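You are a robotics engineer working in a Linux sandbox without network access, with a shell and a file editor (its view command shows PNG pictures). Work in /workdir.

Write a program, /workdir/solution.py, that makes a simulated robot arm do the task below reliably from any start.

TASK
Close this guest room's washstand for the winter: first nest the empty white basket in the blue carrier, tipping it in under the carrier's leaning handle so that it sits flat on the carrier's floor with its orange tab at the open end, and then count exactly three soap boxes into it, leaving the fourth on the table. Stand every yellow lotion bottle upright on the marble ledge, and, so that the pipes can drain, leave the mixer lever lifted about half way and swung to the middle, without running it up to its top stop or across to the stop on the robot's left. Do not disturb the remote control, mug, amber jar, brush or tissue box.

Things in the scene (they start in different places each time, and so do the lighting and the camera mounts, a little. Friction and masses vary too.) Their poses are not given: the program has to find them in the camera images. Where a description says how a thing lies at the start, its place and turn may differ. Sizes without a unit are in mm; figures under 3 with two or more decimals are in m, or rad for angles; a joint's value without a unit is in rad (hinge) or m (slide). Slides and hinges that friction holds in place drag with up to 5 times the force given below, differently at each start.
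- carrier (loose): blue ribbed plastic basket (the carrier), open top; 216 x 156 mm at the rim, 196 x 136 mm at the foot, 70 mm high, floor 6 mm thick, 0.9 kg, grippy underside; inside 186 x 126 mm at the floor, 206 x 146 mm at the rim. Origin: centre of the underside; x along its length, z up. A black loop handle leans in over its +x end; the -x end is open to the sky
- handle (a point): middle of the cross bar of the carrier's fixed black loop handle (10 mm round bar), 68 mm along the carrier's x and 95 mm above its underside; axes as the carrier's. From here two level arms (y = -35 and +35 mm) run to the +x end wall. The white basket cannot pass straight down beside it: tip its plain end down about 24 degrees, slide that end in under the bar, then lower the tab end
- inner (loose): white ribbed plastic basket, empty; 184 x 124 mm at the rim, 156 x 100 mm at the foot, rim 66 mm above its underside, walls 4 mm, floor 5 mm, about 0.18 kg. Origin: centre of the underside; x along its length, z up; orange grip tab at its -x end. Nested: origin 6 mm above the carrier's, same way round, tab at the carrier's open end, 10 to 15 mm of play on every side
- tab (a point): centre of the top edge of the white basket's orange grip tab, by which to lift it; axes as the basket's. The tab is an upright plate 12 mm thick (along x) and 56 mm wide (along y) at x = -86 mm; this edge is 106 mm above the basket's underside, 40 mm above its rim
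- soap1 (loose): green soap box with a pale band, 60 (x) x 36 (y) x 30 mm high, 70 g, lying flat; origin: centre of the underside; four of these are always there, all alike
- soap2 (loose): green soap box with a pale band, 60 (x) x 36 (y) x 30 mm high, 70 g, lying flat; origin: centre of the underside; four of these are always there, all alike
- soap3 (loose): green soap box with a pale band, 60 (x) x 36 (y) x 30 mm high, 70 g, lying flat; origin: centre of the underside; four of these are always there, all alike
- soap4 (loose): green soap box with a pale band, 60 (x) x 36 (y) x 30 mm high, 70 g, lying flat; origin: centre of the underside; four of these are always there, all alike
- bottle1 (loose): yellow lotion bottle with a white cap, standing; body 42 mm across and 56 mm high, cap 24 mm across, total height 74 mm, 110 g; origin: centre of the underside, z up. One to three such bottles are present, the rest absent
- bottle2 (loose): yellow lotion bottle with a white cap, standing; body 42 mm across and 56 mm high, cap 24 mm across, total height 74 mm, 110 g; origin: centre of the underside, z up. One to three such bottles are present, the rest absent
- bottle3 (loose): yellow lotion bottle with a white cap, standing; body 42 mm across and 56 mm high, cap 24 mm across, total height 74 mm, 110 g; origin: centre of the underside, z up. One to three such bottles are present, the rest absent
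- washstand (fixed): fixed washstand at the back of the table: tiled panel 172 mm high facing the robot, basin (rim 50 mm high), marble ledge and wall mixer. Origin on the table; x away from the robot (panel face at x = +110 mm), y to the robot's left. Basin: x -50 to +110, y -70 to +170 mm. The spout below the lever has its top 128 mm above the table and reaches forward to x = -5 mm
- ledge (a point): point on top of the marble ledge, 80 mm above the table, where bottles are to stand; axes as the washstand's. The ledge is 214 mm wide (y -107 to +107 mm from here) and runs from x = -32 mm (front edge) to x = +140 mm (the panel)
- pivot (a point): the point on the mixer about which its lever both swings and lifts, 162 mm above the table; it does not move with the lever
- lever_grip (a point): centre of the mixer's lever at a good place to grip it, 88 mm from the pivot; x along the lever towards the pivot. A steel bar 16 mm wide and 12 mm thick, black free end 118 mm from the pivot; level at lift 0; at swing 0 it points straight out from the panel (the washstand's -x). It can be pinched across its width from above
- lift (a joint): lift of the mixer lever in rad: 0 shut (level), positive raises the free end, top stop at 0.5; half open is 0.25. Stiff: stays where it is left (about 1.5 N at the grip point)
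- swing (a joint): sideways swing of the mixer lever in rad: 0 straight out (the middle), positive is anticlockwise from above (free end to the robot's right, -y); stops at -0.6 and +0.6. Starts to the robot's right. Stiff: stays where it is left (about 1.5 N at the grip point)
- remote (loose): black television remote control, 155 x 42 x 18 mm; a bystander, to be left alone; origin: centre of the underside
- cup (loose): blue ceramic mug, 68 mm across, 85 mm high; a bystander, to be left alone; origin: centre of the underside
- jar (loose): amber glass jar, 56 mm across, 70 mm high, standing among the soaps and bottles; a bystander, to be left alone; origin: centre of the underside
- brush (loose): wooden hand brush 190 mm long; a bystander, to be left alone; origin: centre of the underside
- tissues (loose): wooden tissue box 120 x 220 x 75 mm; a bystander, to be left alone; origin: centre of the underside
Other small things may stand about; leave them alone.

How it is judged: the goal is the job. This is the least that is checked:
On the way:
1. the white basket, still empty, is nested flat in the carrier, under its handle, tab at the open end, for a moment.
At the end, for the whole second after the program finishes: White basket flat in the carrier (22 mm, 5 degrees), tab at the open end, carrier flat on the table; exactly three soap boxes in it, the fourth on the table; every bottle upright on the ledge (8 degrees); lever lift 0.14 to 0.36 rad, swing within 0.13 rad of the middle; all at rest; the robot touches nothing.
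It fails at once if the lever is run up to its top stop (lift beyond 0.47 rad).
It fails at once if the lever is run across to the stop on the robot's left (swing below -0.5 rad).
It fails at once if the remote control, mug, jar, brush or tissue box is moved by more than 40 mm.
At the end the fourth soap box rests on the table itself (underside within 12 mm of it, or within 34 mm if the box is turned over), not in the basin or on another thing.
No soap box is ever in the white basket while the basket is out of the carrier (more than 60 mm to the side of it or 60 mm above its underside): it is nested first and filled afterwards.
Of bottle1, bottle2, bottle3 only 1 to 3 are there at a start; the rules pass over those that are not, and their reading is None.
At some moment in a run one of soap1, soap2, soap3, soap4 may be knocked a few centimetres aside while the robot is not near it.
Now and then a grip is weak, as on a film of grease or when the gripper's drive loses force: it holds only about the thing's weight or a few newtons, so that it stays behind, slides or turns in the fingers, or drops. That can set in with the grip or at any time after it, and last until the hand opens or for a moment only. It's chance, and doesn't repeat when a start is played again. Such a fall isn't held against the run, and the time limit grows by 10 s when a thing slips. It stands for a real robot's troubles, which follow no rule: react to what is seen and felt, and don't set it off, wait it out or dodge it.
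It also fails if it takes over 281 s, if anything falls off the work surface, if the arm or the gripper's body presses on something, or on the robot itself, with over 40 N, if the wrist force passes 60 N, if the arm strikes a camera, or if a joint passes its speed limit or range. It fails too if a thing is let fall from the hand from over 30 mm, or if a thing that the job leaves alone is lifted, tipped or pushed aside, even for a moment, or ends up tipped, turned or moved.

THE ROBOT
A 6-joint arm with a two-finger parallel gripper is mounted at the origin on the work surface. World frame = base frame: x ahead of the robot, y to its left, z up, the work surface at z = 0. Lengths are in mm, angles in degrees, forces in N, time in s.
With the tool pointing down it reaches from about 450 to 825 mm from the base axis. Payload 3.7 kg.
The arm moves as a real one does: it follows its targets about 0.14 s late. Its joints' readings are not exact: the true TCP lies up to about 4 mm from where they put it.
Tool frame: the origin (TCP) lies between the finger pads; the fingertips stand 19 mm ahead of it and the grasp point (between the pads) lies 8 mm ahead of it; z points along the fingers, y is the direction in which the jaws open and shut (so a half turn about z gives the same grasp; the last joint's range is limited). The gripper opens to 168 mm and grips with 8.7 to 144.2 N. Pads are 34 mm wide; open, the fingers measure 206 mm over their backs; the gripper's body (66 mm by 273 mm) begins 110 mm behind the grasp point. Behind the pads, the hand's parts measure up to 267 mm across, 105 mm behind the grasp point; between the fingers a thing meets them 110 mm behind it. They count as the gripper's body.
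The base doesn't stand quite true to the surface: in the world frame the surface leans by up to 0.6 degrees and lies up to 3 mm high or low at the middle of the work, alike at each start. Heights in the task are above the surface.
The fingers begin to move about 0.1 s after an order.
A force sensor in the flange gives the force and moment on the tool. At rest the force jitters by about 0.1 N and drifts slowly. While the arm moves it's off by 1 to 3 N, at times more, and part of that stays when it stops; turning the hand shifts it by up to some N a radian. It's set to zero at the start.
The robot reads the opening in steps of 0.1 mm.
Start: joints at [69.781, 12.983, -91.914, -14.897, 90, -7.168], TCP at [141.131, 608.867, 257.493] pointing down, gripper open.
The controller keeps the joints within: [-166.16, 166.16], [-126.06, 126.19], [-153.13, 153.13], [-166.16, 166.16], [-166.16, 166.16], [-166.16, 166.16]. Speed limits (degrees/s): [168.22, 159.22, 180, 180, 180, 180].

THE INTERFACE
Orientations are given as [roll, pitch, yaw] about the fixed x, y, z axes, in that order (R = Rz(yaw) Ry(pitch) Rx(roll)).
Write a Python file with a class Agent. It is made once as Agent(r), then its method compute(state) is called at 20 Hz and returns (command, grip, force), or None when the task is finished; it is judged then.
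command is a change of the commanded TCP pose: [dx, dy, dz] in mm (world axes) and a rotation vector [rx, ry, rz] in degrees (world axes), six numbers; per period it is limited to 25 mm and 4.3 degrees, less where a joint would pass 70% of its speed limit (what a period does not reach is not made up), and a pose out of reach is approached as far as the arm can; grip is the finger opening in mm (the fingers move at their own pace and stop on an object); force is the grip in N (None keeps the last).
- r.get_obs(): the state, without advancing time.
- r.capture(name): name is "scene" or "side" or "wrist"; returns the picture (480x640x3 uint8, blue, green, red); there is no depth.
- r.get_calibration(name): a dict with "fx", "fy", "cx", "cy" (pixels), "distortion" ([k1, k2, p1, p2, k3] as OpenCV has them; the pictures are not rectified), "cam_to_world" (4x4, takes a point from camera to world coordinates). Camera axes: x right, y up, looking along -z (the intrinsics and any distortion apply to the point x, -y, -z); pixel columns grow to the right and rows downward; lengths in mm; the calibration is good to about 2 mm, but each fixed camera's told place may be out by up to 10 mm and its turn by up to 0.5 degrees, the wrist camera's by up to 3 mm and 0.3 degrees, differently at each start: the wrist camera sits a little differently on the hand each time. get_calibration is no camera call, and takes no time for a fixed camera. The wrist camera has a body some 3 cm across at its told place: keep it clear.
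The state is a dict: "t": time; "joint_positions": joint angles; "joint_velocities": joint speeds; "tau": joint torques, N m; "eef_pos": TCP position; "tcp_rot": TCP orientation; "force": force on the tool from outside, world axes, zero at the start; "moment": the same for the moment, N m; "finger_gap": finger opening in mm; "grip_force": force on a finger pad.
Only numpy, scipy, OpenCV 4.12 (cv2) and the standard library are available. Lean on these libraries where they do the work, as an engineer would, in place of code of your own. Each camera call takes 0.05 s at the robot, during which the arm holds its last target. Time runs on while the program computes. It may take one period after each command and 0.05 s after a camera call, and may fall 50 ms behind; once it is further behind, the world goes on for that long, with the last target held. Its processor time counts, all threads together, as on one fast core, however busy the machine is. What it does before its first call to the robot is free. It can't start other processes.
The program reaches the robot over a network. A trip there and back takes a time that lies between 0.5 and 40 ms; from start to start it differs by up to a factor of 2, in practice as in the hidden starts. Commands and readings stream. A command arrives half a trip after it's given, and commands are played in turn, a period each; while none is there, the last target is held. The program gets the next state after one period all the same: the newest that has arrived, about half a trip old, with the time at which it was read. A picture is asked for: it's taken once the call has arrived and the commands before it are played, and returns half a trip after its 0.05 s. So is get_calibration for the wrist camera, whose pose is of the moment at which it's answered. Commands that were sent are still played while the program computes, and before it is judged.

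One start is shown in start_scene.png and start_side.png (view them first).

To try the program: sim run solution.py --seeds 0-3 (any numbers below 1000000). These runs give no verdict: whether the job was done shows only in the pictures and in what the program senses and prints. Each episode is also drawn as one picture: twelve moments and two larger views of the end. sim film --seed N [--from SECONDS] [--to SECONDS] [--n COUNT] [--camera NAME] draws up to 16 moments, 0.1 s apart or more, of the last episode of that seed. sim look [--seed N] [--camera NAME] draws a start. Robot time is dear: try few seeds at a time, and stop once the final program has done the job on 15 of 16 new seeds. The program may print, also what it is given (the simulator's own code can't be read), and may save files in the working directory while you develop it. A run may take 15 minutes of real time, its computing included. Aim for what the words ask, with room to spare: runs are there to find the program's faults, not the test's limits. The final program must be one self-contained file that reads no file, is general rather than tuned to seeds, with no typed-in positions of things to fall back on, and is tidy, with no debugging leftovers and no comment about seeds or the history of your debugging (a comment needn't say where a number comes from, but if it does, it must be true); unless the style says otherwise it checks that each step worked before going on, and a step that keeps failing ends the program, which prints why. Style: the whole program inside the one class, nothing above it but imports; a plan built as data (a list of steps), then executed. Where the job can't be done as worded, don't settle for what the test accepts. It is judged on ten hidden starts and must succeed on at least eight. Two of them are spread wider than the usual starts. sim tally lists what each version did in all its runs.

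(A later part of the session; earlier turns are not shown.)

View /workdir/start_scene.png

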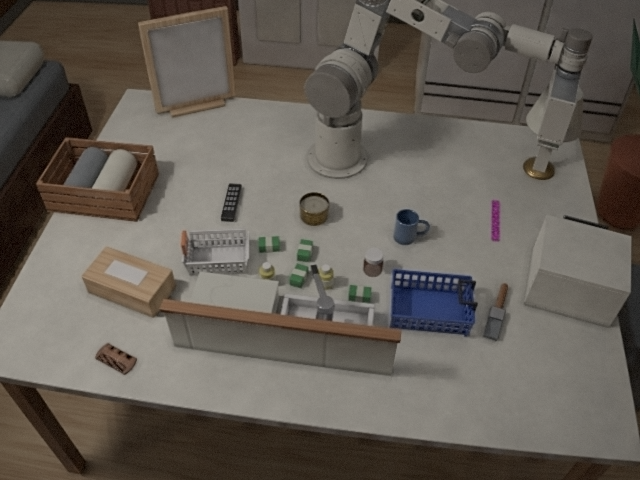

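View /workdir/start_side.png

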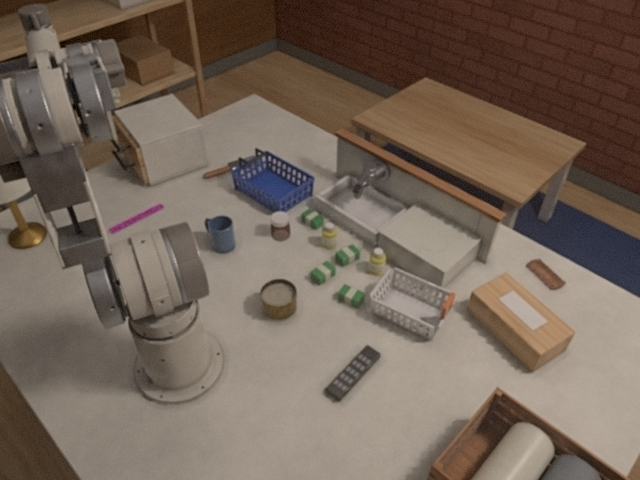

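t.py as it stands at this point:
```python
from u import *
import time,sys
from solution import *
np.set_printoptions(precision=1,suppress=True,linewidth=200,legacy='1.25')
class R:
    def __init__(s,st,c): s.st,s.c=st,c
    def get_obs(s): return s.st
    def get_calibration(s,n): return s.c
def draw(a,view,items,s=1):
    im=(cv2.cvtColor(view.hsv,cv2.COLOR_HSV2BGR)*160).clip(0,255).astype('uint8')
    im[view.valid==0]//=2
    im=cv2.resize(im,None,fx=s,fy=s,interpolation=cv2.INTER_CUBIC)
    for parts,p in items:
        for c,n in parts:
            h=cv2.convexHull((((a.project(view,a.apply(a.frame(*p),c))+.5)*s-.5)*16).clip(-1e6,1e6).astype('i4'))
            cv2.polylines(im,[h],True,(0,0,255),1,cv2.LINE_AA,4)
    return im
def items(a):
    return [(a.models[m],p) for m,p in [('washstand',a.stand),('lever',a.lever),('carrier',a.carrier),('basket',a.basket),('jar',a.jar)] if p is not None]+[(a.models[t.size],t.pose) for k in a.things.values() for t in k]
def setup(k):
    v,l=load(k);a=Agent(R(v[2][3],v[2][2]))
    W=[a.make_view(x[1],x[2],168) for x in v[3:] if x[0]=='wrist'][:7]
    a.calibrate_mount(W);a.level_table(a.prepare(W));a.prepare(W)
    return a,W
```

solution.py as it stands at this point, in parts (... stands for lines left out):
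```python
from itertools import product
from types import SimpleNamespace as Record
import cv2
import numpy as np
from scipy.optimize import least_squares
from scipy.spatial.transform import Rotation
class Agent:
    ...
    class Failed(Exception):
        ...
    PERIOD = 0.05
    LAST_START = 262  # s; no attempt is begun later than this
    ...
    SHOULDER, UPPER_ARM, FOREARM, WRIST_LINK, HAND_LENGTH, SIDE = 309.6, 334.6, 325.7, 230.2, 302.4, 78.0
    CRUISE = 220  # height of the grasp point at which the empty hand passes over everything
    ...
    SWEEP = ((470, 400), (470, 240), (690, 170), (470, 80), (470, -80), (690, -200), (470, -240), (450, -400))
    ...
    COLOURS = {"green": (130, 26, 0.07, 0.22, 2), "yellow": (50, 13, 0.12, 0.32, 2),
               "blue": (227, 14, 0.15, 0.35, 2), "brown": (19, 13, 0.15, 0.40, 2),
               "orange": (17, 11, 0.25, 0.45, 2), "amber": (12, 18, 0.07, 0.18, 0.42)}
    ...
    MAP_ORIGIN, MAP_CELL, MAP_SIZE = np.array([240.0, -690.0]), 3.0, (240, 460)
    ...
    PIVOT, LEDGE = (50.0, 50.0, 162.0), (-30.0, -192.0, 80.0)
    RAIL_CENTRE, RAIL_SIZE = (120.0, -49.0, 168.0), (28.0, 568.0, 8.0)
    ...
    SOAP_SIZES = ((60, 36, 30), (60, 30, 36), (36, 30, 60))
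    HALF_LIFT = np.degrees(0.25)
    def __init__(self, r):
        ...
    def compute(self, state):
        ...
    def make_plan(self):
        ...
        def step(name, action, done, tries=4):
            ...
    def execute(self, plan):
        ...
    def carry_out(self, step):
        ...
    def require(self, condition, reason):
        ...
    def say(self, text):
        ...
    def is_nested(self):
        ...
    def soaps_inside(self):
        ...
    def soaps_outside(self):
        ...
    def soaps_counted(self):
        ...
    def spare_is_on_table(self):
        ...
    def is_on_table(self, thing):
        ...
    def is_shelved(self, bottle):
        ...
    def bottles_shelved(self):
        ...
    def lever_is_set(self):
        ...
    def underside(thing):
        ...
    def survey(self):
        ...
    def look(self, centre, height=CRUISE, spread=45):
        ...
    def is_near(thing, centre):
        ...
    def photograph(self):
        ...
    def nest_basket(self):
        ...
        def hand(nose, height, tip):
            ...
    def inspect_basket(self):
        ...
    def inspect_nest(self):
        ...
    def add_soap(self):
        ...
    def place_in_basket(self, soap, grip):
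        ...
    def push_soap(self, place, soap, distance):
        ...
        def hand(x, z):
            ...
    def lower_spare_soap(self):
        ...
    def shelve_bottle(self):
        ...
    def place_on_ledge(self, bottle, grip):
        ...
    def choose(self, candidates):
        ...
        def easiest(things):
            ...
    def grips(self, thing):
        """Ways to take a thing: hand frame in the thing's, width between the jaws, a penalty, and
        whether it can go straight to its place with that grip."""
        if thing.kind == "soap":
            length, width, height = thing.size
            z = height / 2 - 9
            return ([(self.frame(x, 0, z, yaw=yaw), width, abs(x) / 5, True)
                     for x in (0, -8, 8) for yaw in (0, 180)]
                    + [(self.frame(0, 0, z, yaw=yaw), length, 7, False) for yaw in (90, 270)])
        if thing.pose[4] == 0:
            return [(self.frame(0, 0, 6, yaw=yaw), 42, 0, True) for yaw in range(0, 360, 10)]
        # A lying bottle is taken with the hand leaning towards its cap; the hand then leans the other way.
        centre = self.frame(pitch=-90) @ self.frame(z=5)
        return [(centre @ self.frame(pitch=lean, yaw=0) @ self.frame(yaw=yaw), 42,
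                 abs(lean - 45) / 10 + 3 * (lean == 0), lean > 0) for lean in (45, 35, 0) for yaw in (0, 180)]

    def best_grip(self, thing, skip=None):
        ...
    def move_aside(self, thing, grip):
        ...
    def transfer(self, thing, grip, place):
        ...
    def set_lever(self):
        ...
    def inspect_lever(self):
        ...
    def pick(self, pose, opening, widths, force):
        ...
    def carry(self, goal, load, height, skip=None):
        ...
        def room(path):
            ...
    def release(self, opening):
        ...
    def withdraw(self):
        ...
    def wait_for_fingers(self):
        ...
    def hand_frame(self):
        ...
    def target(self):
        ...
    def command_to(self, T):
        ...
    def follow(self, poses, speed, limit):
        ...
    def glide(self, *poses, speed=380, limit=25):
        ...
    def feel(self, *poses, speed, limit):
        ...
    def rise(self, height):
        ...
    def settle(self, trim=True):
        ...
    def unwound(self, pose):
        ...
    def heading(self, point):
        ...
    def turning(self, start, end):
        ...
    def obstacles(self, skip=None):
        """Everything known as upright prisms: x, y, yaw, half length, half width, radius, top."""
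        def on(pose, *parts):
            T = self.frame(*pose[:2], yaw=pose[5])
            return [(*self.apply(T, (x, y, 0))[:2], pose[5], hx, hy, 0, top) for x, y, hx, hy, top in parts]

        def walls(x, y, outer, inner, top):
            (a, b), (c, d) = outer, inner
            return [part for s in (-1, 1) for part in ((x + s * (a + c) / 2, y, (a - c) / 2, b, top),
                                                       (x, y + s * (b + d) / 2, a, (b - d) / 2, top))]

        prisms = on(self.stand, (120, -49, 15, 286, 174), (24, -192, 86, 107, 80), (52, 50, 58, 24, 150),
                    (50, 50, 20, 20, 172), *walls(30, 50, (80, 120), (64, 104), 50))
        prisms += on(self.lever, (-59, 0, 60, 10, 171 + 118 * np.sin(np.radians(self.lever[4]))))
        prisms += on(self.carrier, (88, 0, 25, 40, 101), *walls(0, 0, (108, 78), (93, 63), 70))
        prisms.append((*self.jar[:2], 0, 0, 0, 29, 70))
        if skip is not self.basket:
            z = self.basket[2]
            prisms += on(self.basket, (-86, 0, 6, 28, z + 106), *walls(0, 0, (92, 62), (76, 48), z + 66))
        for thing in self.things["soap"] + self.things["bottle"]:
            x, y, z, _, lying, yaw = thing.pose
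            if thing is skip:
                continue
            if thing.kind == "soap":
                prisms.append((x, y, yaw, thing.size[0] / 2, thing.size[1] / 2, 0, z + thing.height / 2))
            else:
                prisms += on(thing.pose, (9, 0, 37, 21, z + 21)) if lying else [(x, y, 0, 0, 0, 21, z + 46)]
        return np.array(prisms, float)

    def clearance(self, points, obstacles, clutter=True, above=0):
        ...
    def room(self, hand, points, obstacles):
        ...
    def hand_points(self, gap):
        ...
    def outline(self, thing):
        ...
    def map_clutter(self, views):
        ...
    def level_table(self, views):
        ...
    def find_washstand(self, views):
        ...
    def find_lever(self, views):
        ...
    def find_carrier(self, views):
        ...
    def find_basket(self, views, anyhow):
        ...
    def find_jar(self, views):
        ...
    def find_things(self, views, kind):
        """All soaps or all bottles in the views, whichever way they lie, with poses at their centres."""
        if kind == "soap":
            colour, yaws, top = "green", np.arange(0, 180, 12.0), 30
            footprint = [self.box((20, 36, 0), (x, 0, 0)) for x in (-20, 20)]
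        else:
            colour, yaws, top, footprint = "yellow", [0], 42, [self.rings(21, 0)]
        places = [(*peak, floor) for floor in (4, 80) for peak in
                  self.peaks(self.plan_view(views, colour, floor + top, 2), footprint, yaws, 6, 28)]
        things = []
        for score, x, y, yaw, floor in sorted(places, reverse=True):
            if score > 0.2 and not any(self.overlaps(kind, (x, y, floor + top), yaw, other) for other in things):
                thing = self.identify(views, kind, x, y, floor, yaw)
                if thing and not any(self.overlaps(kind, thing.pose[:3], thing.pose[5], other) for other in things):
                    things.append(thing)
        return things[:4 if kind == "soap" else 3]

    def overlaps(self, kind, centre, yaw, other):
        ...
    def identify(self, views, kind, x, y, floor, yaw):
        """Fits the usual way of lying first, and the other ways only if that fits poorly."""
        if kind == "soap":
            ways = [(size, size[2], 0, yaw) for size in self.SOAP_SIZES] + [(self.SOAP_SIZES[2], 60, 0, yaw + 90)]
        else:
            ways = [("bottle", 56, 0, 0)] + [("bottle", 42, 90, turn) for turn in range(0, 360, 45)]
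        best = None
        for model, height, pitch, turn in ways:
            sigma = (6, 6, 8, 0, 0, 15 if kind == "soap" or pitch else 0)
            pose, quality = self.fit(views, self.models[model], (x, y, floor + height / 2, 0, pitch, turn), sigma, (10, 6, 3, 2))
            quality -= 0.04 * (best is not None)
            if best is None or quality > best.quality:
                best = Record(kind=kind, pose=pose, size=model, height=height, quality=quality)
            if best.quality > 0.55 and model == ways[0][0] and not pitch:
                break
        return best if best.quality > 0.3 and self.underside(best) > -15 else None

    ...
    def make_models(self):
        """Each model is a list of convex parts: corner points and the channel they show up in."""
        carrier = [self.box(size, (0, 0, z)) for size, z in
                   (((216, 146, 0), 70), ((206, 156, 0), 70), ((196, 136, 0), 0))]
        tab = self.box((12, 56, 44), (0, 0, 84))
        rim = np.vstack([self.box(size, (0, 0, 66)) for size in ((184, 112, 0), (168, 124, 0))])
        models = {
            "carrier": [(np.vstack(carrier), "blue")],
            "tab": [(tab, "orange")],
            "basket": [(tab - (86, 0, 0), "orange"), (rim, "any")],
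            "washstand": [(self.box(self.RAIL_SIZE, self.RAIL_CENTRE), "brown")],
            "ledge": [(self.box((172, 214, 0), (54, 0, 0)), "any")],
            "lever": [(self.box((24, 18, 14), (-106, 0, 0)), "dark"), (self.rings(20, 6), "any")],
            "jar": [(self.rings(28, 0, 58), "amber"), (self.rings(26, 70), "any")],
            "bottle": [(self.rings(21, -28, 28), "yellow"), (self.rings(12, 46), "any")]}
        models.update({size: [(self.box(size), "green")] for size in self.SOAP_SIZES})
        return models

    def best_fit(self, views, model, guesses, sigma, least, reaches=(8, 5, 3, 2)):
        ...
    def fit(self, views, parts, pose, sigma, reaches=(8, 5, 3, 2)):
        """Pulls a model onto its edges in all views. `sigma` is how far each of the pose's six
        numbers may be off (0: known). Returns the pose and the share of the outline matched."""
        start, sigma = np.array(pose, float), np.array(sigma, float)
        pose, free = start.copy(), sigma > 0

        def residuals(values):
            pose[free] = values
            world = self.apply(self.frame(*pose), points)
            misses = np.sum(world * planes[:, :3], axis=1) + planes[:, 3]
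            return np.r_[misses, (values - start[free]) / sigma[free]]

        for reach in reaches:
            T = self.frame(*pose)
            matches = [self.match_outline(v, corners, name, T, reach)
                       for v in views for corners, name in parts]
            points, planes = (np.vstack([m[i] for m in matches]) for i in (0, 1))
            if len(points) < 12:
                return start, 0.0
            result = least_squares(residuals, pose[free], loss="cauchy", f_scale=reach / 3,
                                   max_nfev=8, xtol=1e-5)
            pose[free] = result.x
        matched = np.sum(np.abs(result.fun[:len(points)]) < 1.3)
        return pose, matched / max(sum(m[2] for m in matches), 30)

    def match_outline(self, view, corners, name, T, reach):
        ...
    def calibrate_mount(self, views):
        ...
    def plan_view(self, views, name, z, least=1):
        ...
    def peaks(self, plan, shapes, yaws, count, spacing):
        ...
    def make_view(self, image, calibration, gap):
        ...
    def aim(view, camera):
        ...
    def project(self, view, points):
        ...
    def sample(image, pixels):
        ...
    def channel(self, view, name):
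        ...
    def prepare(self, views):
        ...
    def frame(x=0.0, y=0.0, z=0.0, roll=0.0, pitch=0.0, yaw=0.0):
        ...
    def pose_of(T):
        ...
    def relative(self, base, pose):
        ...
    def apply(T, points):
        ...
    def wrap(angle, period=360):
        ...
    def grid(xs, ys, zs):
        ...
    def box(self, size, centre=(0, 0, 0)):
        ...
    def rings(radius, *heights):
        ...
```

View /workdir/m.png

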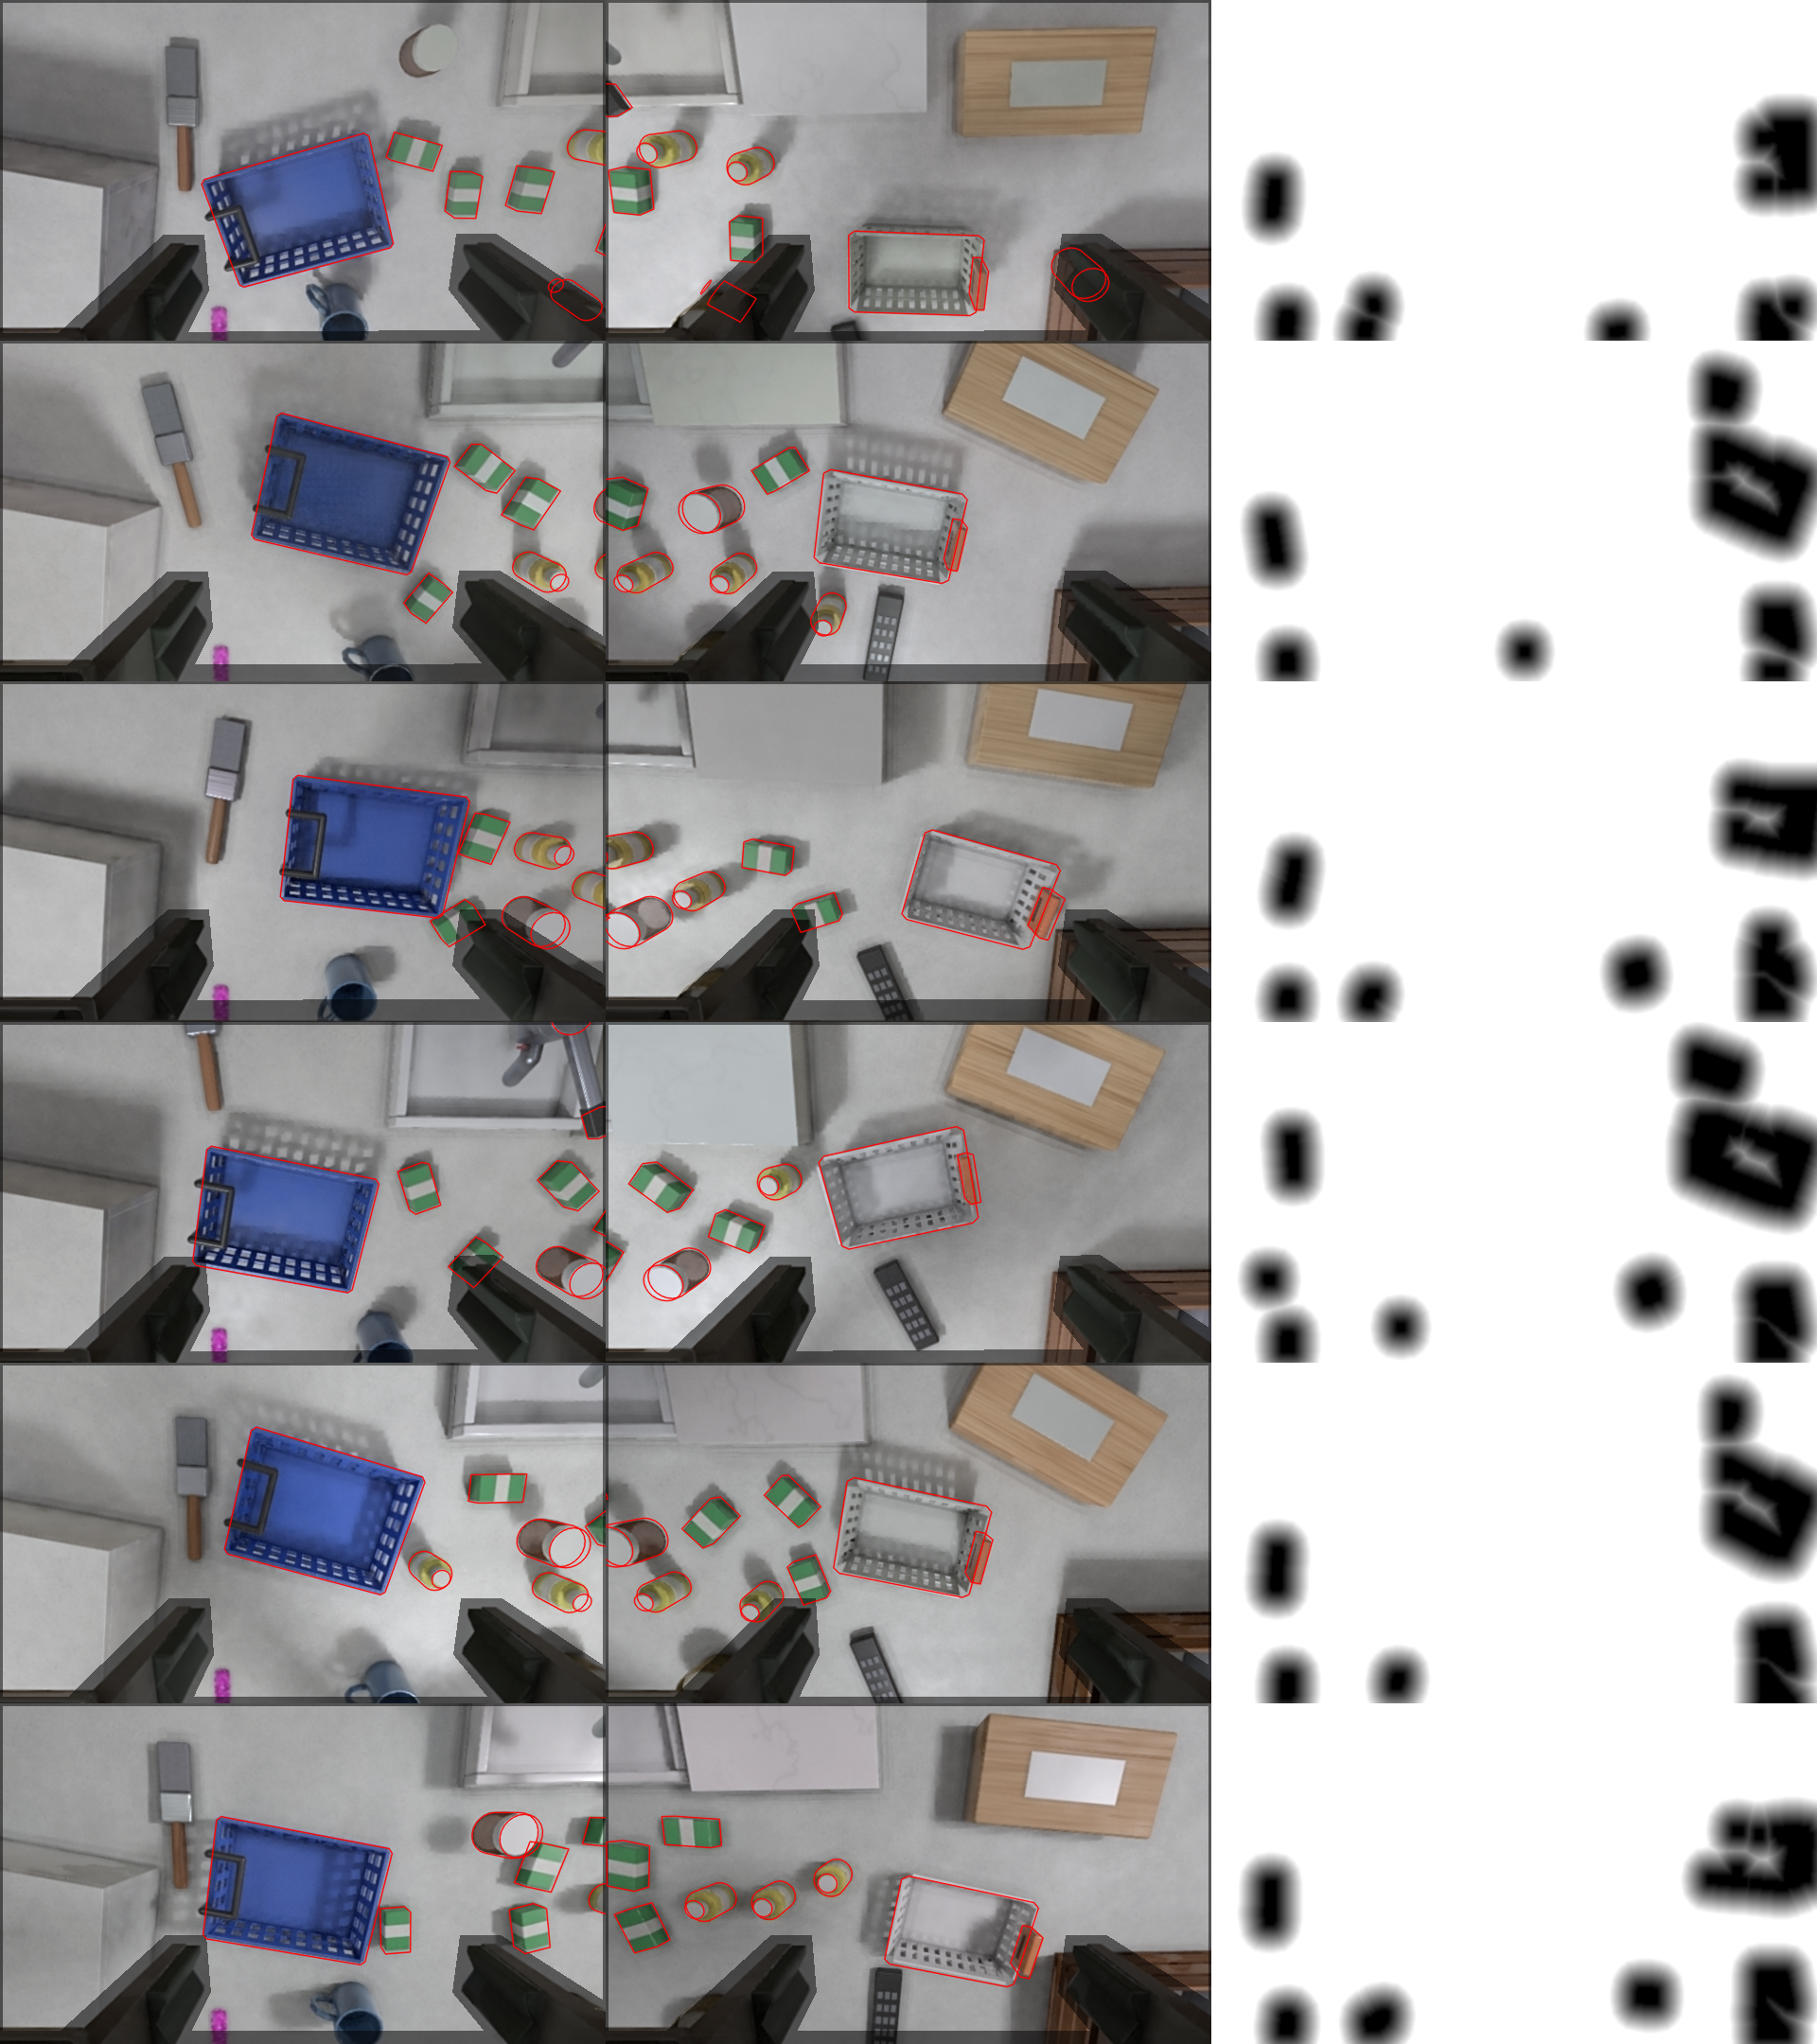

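```bash
cd /workdir; cat > ed.py <<'E'
def edit(*pairs):
    s=open('/workdir/solution.py').read()
    for a,b in pairs:
        assert s.count(a)==1,(s.count(a),a)
        s=s.replace(a,b)
    open('/workdir/solution.py','w').write(s)
E
python3 - <<'E'
from ed import edit
edit(("matched / max(sum(m[2] for m in matches), 30)","matched / max(sum(m[2] for m in matches), 45 * len(parts))"),
("quality -= 0.04 * (best is not None)","quality -= 0.1 * (best is not None)"),
("""            if best.quality > 0.55 and model == ways[0][0] and not pitch:
                break
        return best if best.quality > 0.3 and self.underside(best) > -15 else None
""","""            if best.quality > 0.5:
                break
        if best.quality < 0.3 or self.underside(best) < -15:
            return None
        if self.underside(best) < 7:
            best.pose[2] = best.height / 2
            best.pose = self.fit(views, self.models[best.size], best.pose, (3, 3, 0, 0, 0, 3), (3, 2))[0]
        return best
"""),
("if score > 0.2 and not any(self.overlaps(kind, (x, y, floor + top), yaw, other) for other in things):",
 "if (score > 0.2 and np.hypot(x, y) > 345\n                    and not any(self.overlaps(kind, (x, y, floor + top), yaw, other) for other in things)):"),
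("length, 7, False)","length, 8.5, False)"),("0, 0, 0, 29, 70","0, 0, 0, 31, 70"),
("self.rings(26, 70)","self.rings(25, 70)"))
E
cat > harness.py <<'E'

import pickle, time, os
Base=Agent
class Agent(Base):
    def __init__(s,r):
        s.log=[];s.shots=[];s.cur=[];s.ev=[]
        np.set_printoptions(precision=1,suppress=True,linewidth=200,legacy='1.25')
        s.st0=(r.get_obs(),r.get_calibration('wrist'))
        super().__init__(r)
    def snapshot(s):
        import copy
        return copy.deepcopy({k:getattr(s,k) for k in 'table mount_error stand lever carrier basket jar things'.split()})
    def compute(s,st):
        if s.cur and s.cur[-1] is None: s.cur=[]
        try: c=super().compute(st)
        except Exception:
            import traceback;print(traceback.format_exc());c=None
        s.log.append((st['t'],*st['force'],*st['moment'],st['finger_gap'],st['grip_force'],*s.pose_of(np.linalg.inv(s.table)@s.hand_frame()),*s.target(),*st['joint_positions']))
        for sh in s.shots:
            if sh['world'] is None and sh['ready']: sh['world']=s.snapshot()
        if c is None:
            print('END stand',s.stand,'carrier',s.carrier,'jar',s.jar)
            print('END basket',s.relative(s.carrier,s.basket),'lever',s.lever[4].round(1),(s.lever[5]-s.stand[5]).round(1))
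            print('END in',[s.relative(s.basket,t.pose)[[0,1,2,5]] for t in s.soaps_inside()],'out',[t.pose[:3] for t in s.soaps_outside()],'bottles',[s.relative(s.stand,t.pose)[[0,1,2,4]] for t in s.things['bottle']])
            name='r/%d_%d.pk'%(s.stand[0],s.stand[1]);print('DUMP',name)
            pickle.dump((np.array(s.log),s.shots,s.st0,s.clutter),open(name,'wb'))
        return c
    def make_view(s,im,c,gap):
        v=super().make_view(im,c,gap);v.raw=(im,c,gap);return v
    def prepare(s,views):
        if not s.shots or s.shots[-1]['raw'][0] is not views[0].raw:
            s.shots.append(dict(t=s.state['t'],raw=[v.raw for v in views],world=None,ready=True))
        return super().prepare(views)
    def follow(s,poses,speed,limit):
        r=yield from super().follow(poses,speed,limit)
        if r is not None and (limit>4 or VERB): s.say('   touch at %s goal %s limit %s'%(r,np.array(poses[-1],float),limit))
        return r
    def pick(s,pose,opening,widths,force):
        yield from super().pick(pose,opening,widths,force)
        if VERB: s.say('   picked %s open %s gap %.1f'%(pose,opening,s.state['finger_gap']))
    def move_aside(s,t,g):
        s.say('   move aside %s %s'%(t.kind,t.pose));yield from super().move_aside(t,g)
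VERB=True
E
mkdir -p r; cat > go.sh <<'E'
cat solution.py harness.py $2 > dev.py; sim run dev.py --seeds $1
E
cat > show.py <<'E'
from t import *
import os
def restore(name):
    log,shots,st0,cl=pickle.load(open('r/%s.pk'%name,'rb'));a=Agent(R(*st0));a.clutter=cl
    return a,log,shots
def views(a,sh):
    vars(a).update(sh['world']);return a.prepare([a.make_view(*r) for r in sh['raw']])
if __name__=='__main__':
    a,log,shots=restore(sys.argv[1]);ims=[]
    t0,t1=(float(x) for x in sys.argv[2:4]) if len(sys.argv)>2 else (0,999)
    for sh in shots:
        if t0<=sh['t']<=t1:
            W=views(a,sh);im=draw(a,W[len(W)//2],items(a))[:340];cv2.putText(im,'%.1f'%sh['t'],(10,25),0,.8,(0,255,255),2);ims.append(im)
    cv2.imwrite('m.png',tile(ims,3))
E
bash go.sh 5
```

```text
seed 5: ran (198.32 s, 18.51 s of it while the program computed)
  peaks (forces smoothed over 0.04 s; joint_speed as a share of its limit): {'wrist_N': 25.87, 'joint_speed': 0.52}
  printed:
      12.2 s  survey the table: done
      22.2 s     picked [ 438.6 -513.1   73.2    0.     0.   -15.4] open 44 gap 11.8
      35.2 s  nest the basket: done
      44.6 s     picked [ 417.8 -203.1   21.     0.     0.   -71.9] open 52 gap 35.9
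      45.1 s  put soap 1 in the basket: it slipped out of the fingers
      68.3 s     picked [ 413.9 -200.8   21.     0.     0.   -71.9] open 52 gap 35.9
      75.3 s     touch at [519.2 303.   30.9   0.   -0.   -7. ] goal [518.7 302.   25.    0.    0.   -7.1] limit 3
      82.9 s  put soap 1 in the basket: done
      92.3 s     picked [ 499.8 -140.    21.     0.     0.    79.2] open 52 gap 35.9
      99.1 s     touch at [517.5 290.8  30.6  -0.   -0.1  -7. ] goal [517.1 290.2  25.    0.    0.   -7. ] limit 3
     106.5 s  put soap 2 in the basket: done
     114.2 s     picked [527.2 129.3  21.    0.    0.  -17.5] open 52 gap 35.9
     120.4 s     touch at [514.4 263.5  34.5   0.1   0.1 -97. ] goal [513.7 263.   25.    0.    0.  -97. ] limit 3
     125.0 s  put soap 3 in the basket: done
     137.3 s  leave the fourth soap on the table: done
     146.4 s     picked [454.2 -43.8  34.    0.    0.    1.8] open 58 gap 41.5
     151.2 s     touch at [ 642.3 -262.   112.9    0.     0.     7.9] goal [ 641.8 -262.   107.     0.     0.     7.8] limit 3
     154.8 s  stand bottle 1 on the ledge: done
     162.0 s     picked [512.1  51.7  34.    0.    0.   -4.7] open 58 gap 41.5
     166.8 s     touch at [ 644.5 -200.7  112.5   -0.    -0.   -62.2] goal [ 644.1 -200.1  107.     0.     0.   -62.2] limit 3
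     170.6 s  stand bottle 2 on the ledge: done
     177.5 s     picked [635.8  18.2 159.9  -0.   -0.1  14.5] open 46 gap 16.0
     182.5 s  set the lever: done
     194.9 s  survey the table: done
     194.9 s  the job is done
    END stand [669.3  -9.1   0.    0.    0.   -2.2] carrier [519.1 295.3   0.    0.    0.   83.1] jar [411.3  48.9   0.    0.    0.    0. ]
    END basket [ 3.8  1.4  6.4  0.   0.  -0.2] lever 14.5 -0.4
    END in [array([56.1, -1. , 24.1, 90.1]), array([20.4,  2.2, 24.8, 88.5]), array([-36.4,  -0.7,  22.7,   0.9])] out [array([419. , 113.9,  15. ])] bottles [array([ -15.4, -192.9,  106.7,    0. ]), array([ -14.9, -252.1,  105.2,    0. ])]
    DUMP r/669_-9.pk
seed 5 drawn, picture: /workdir/pics/film_15_5.png
1 run
```

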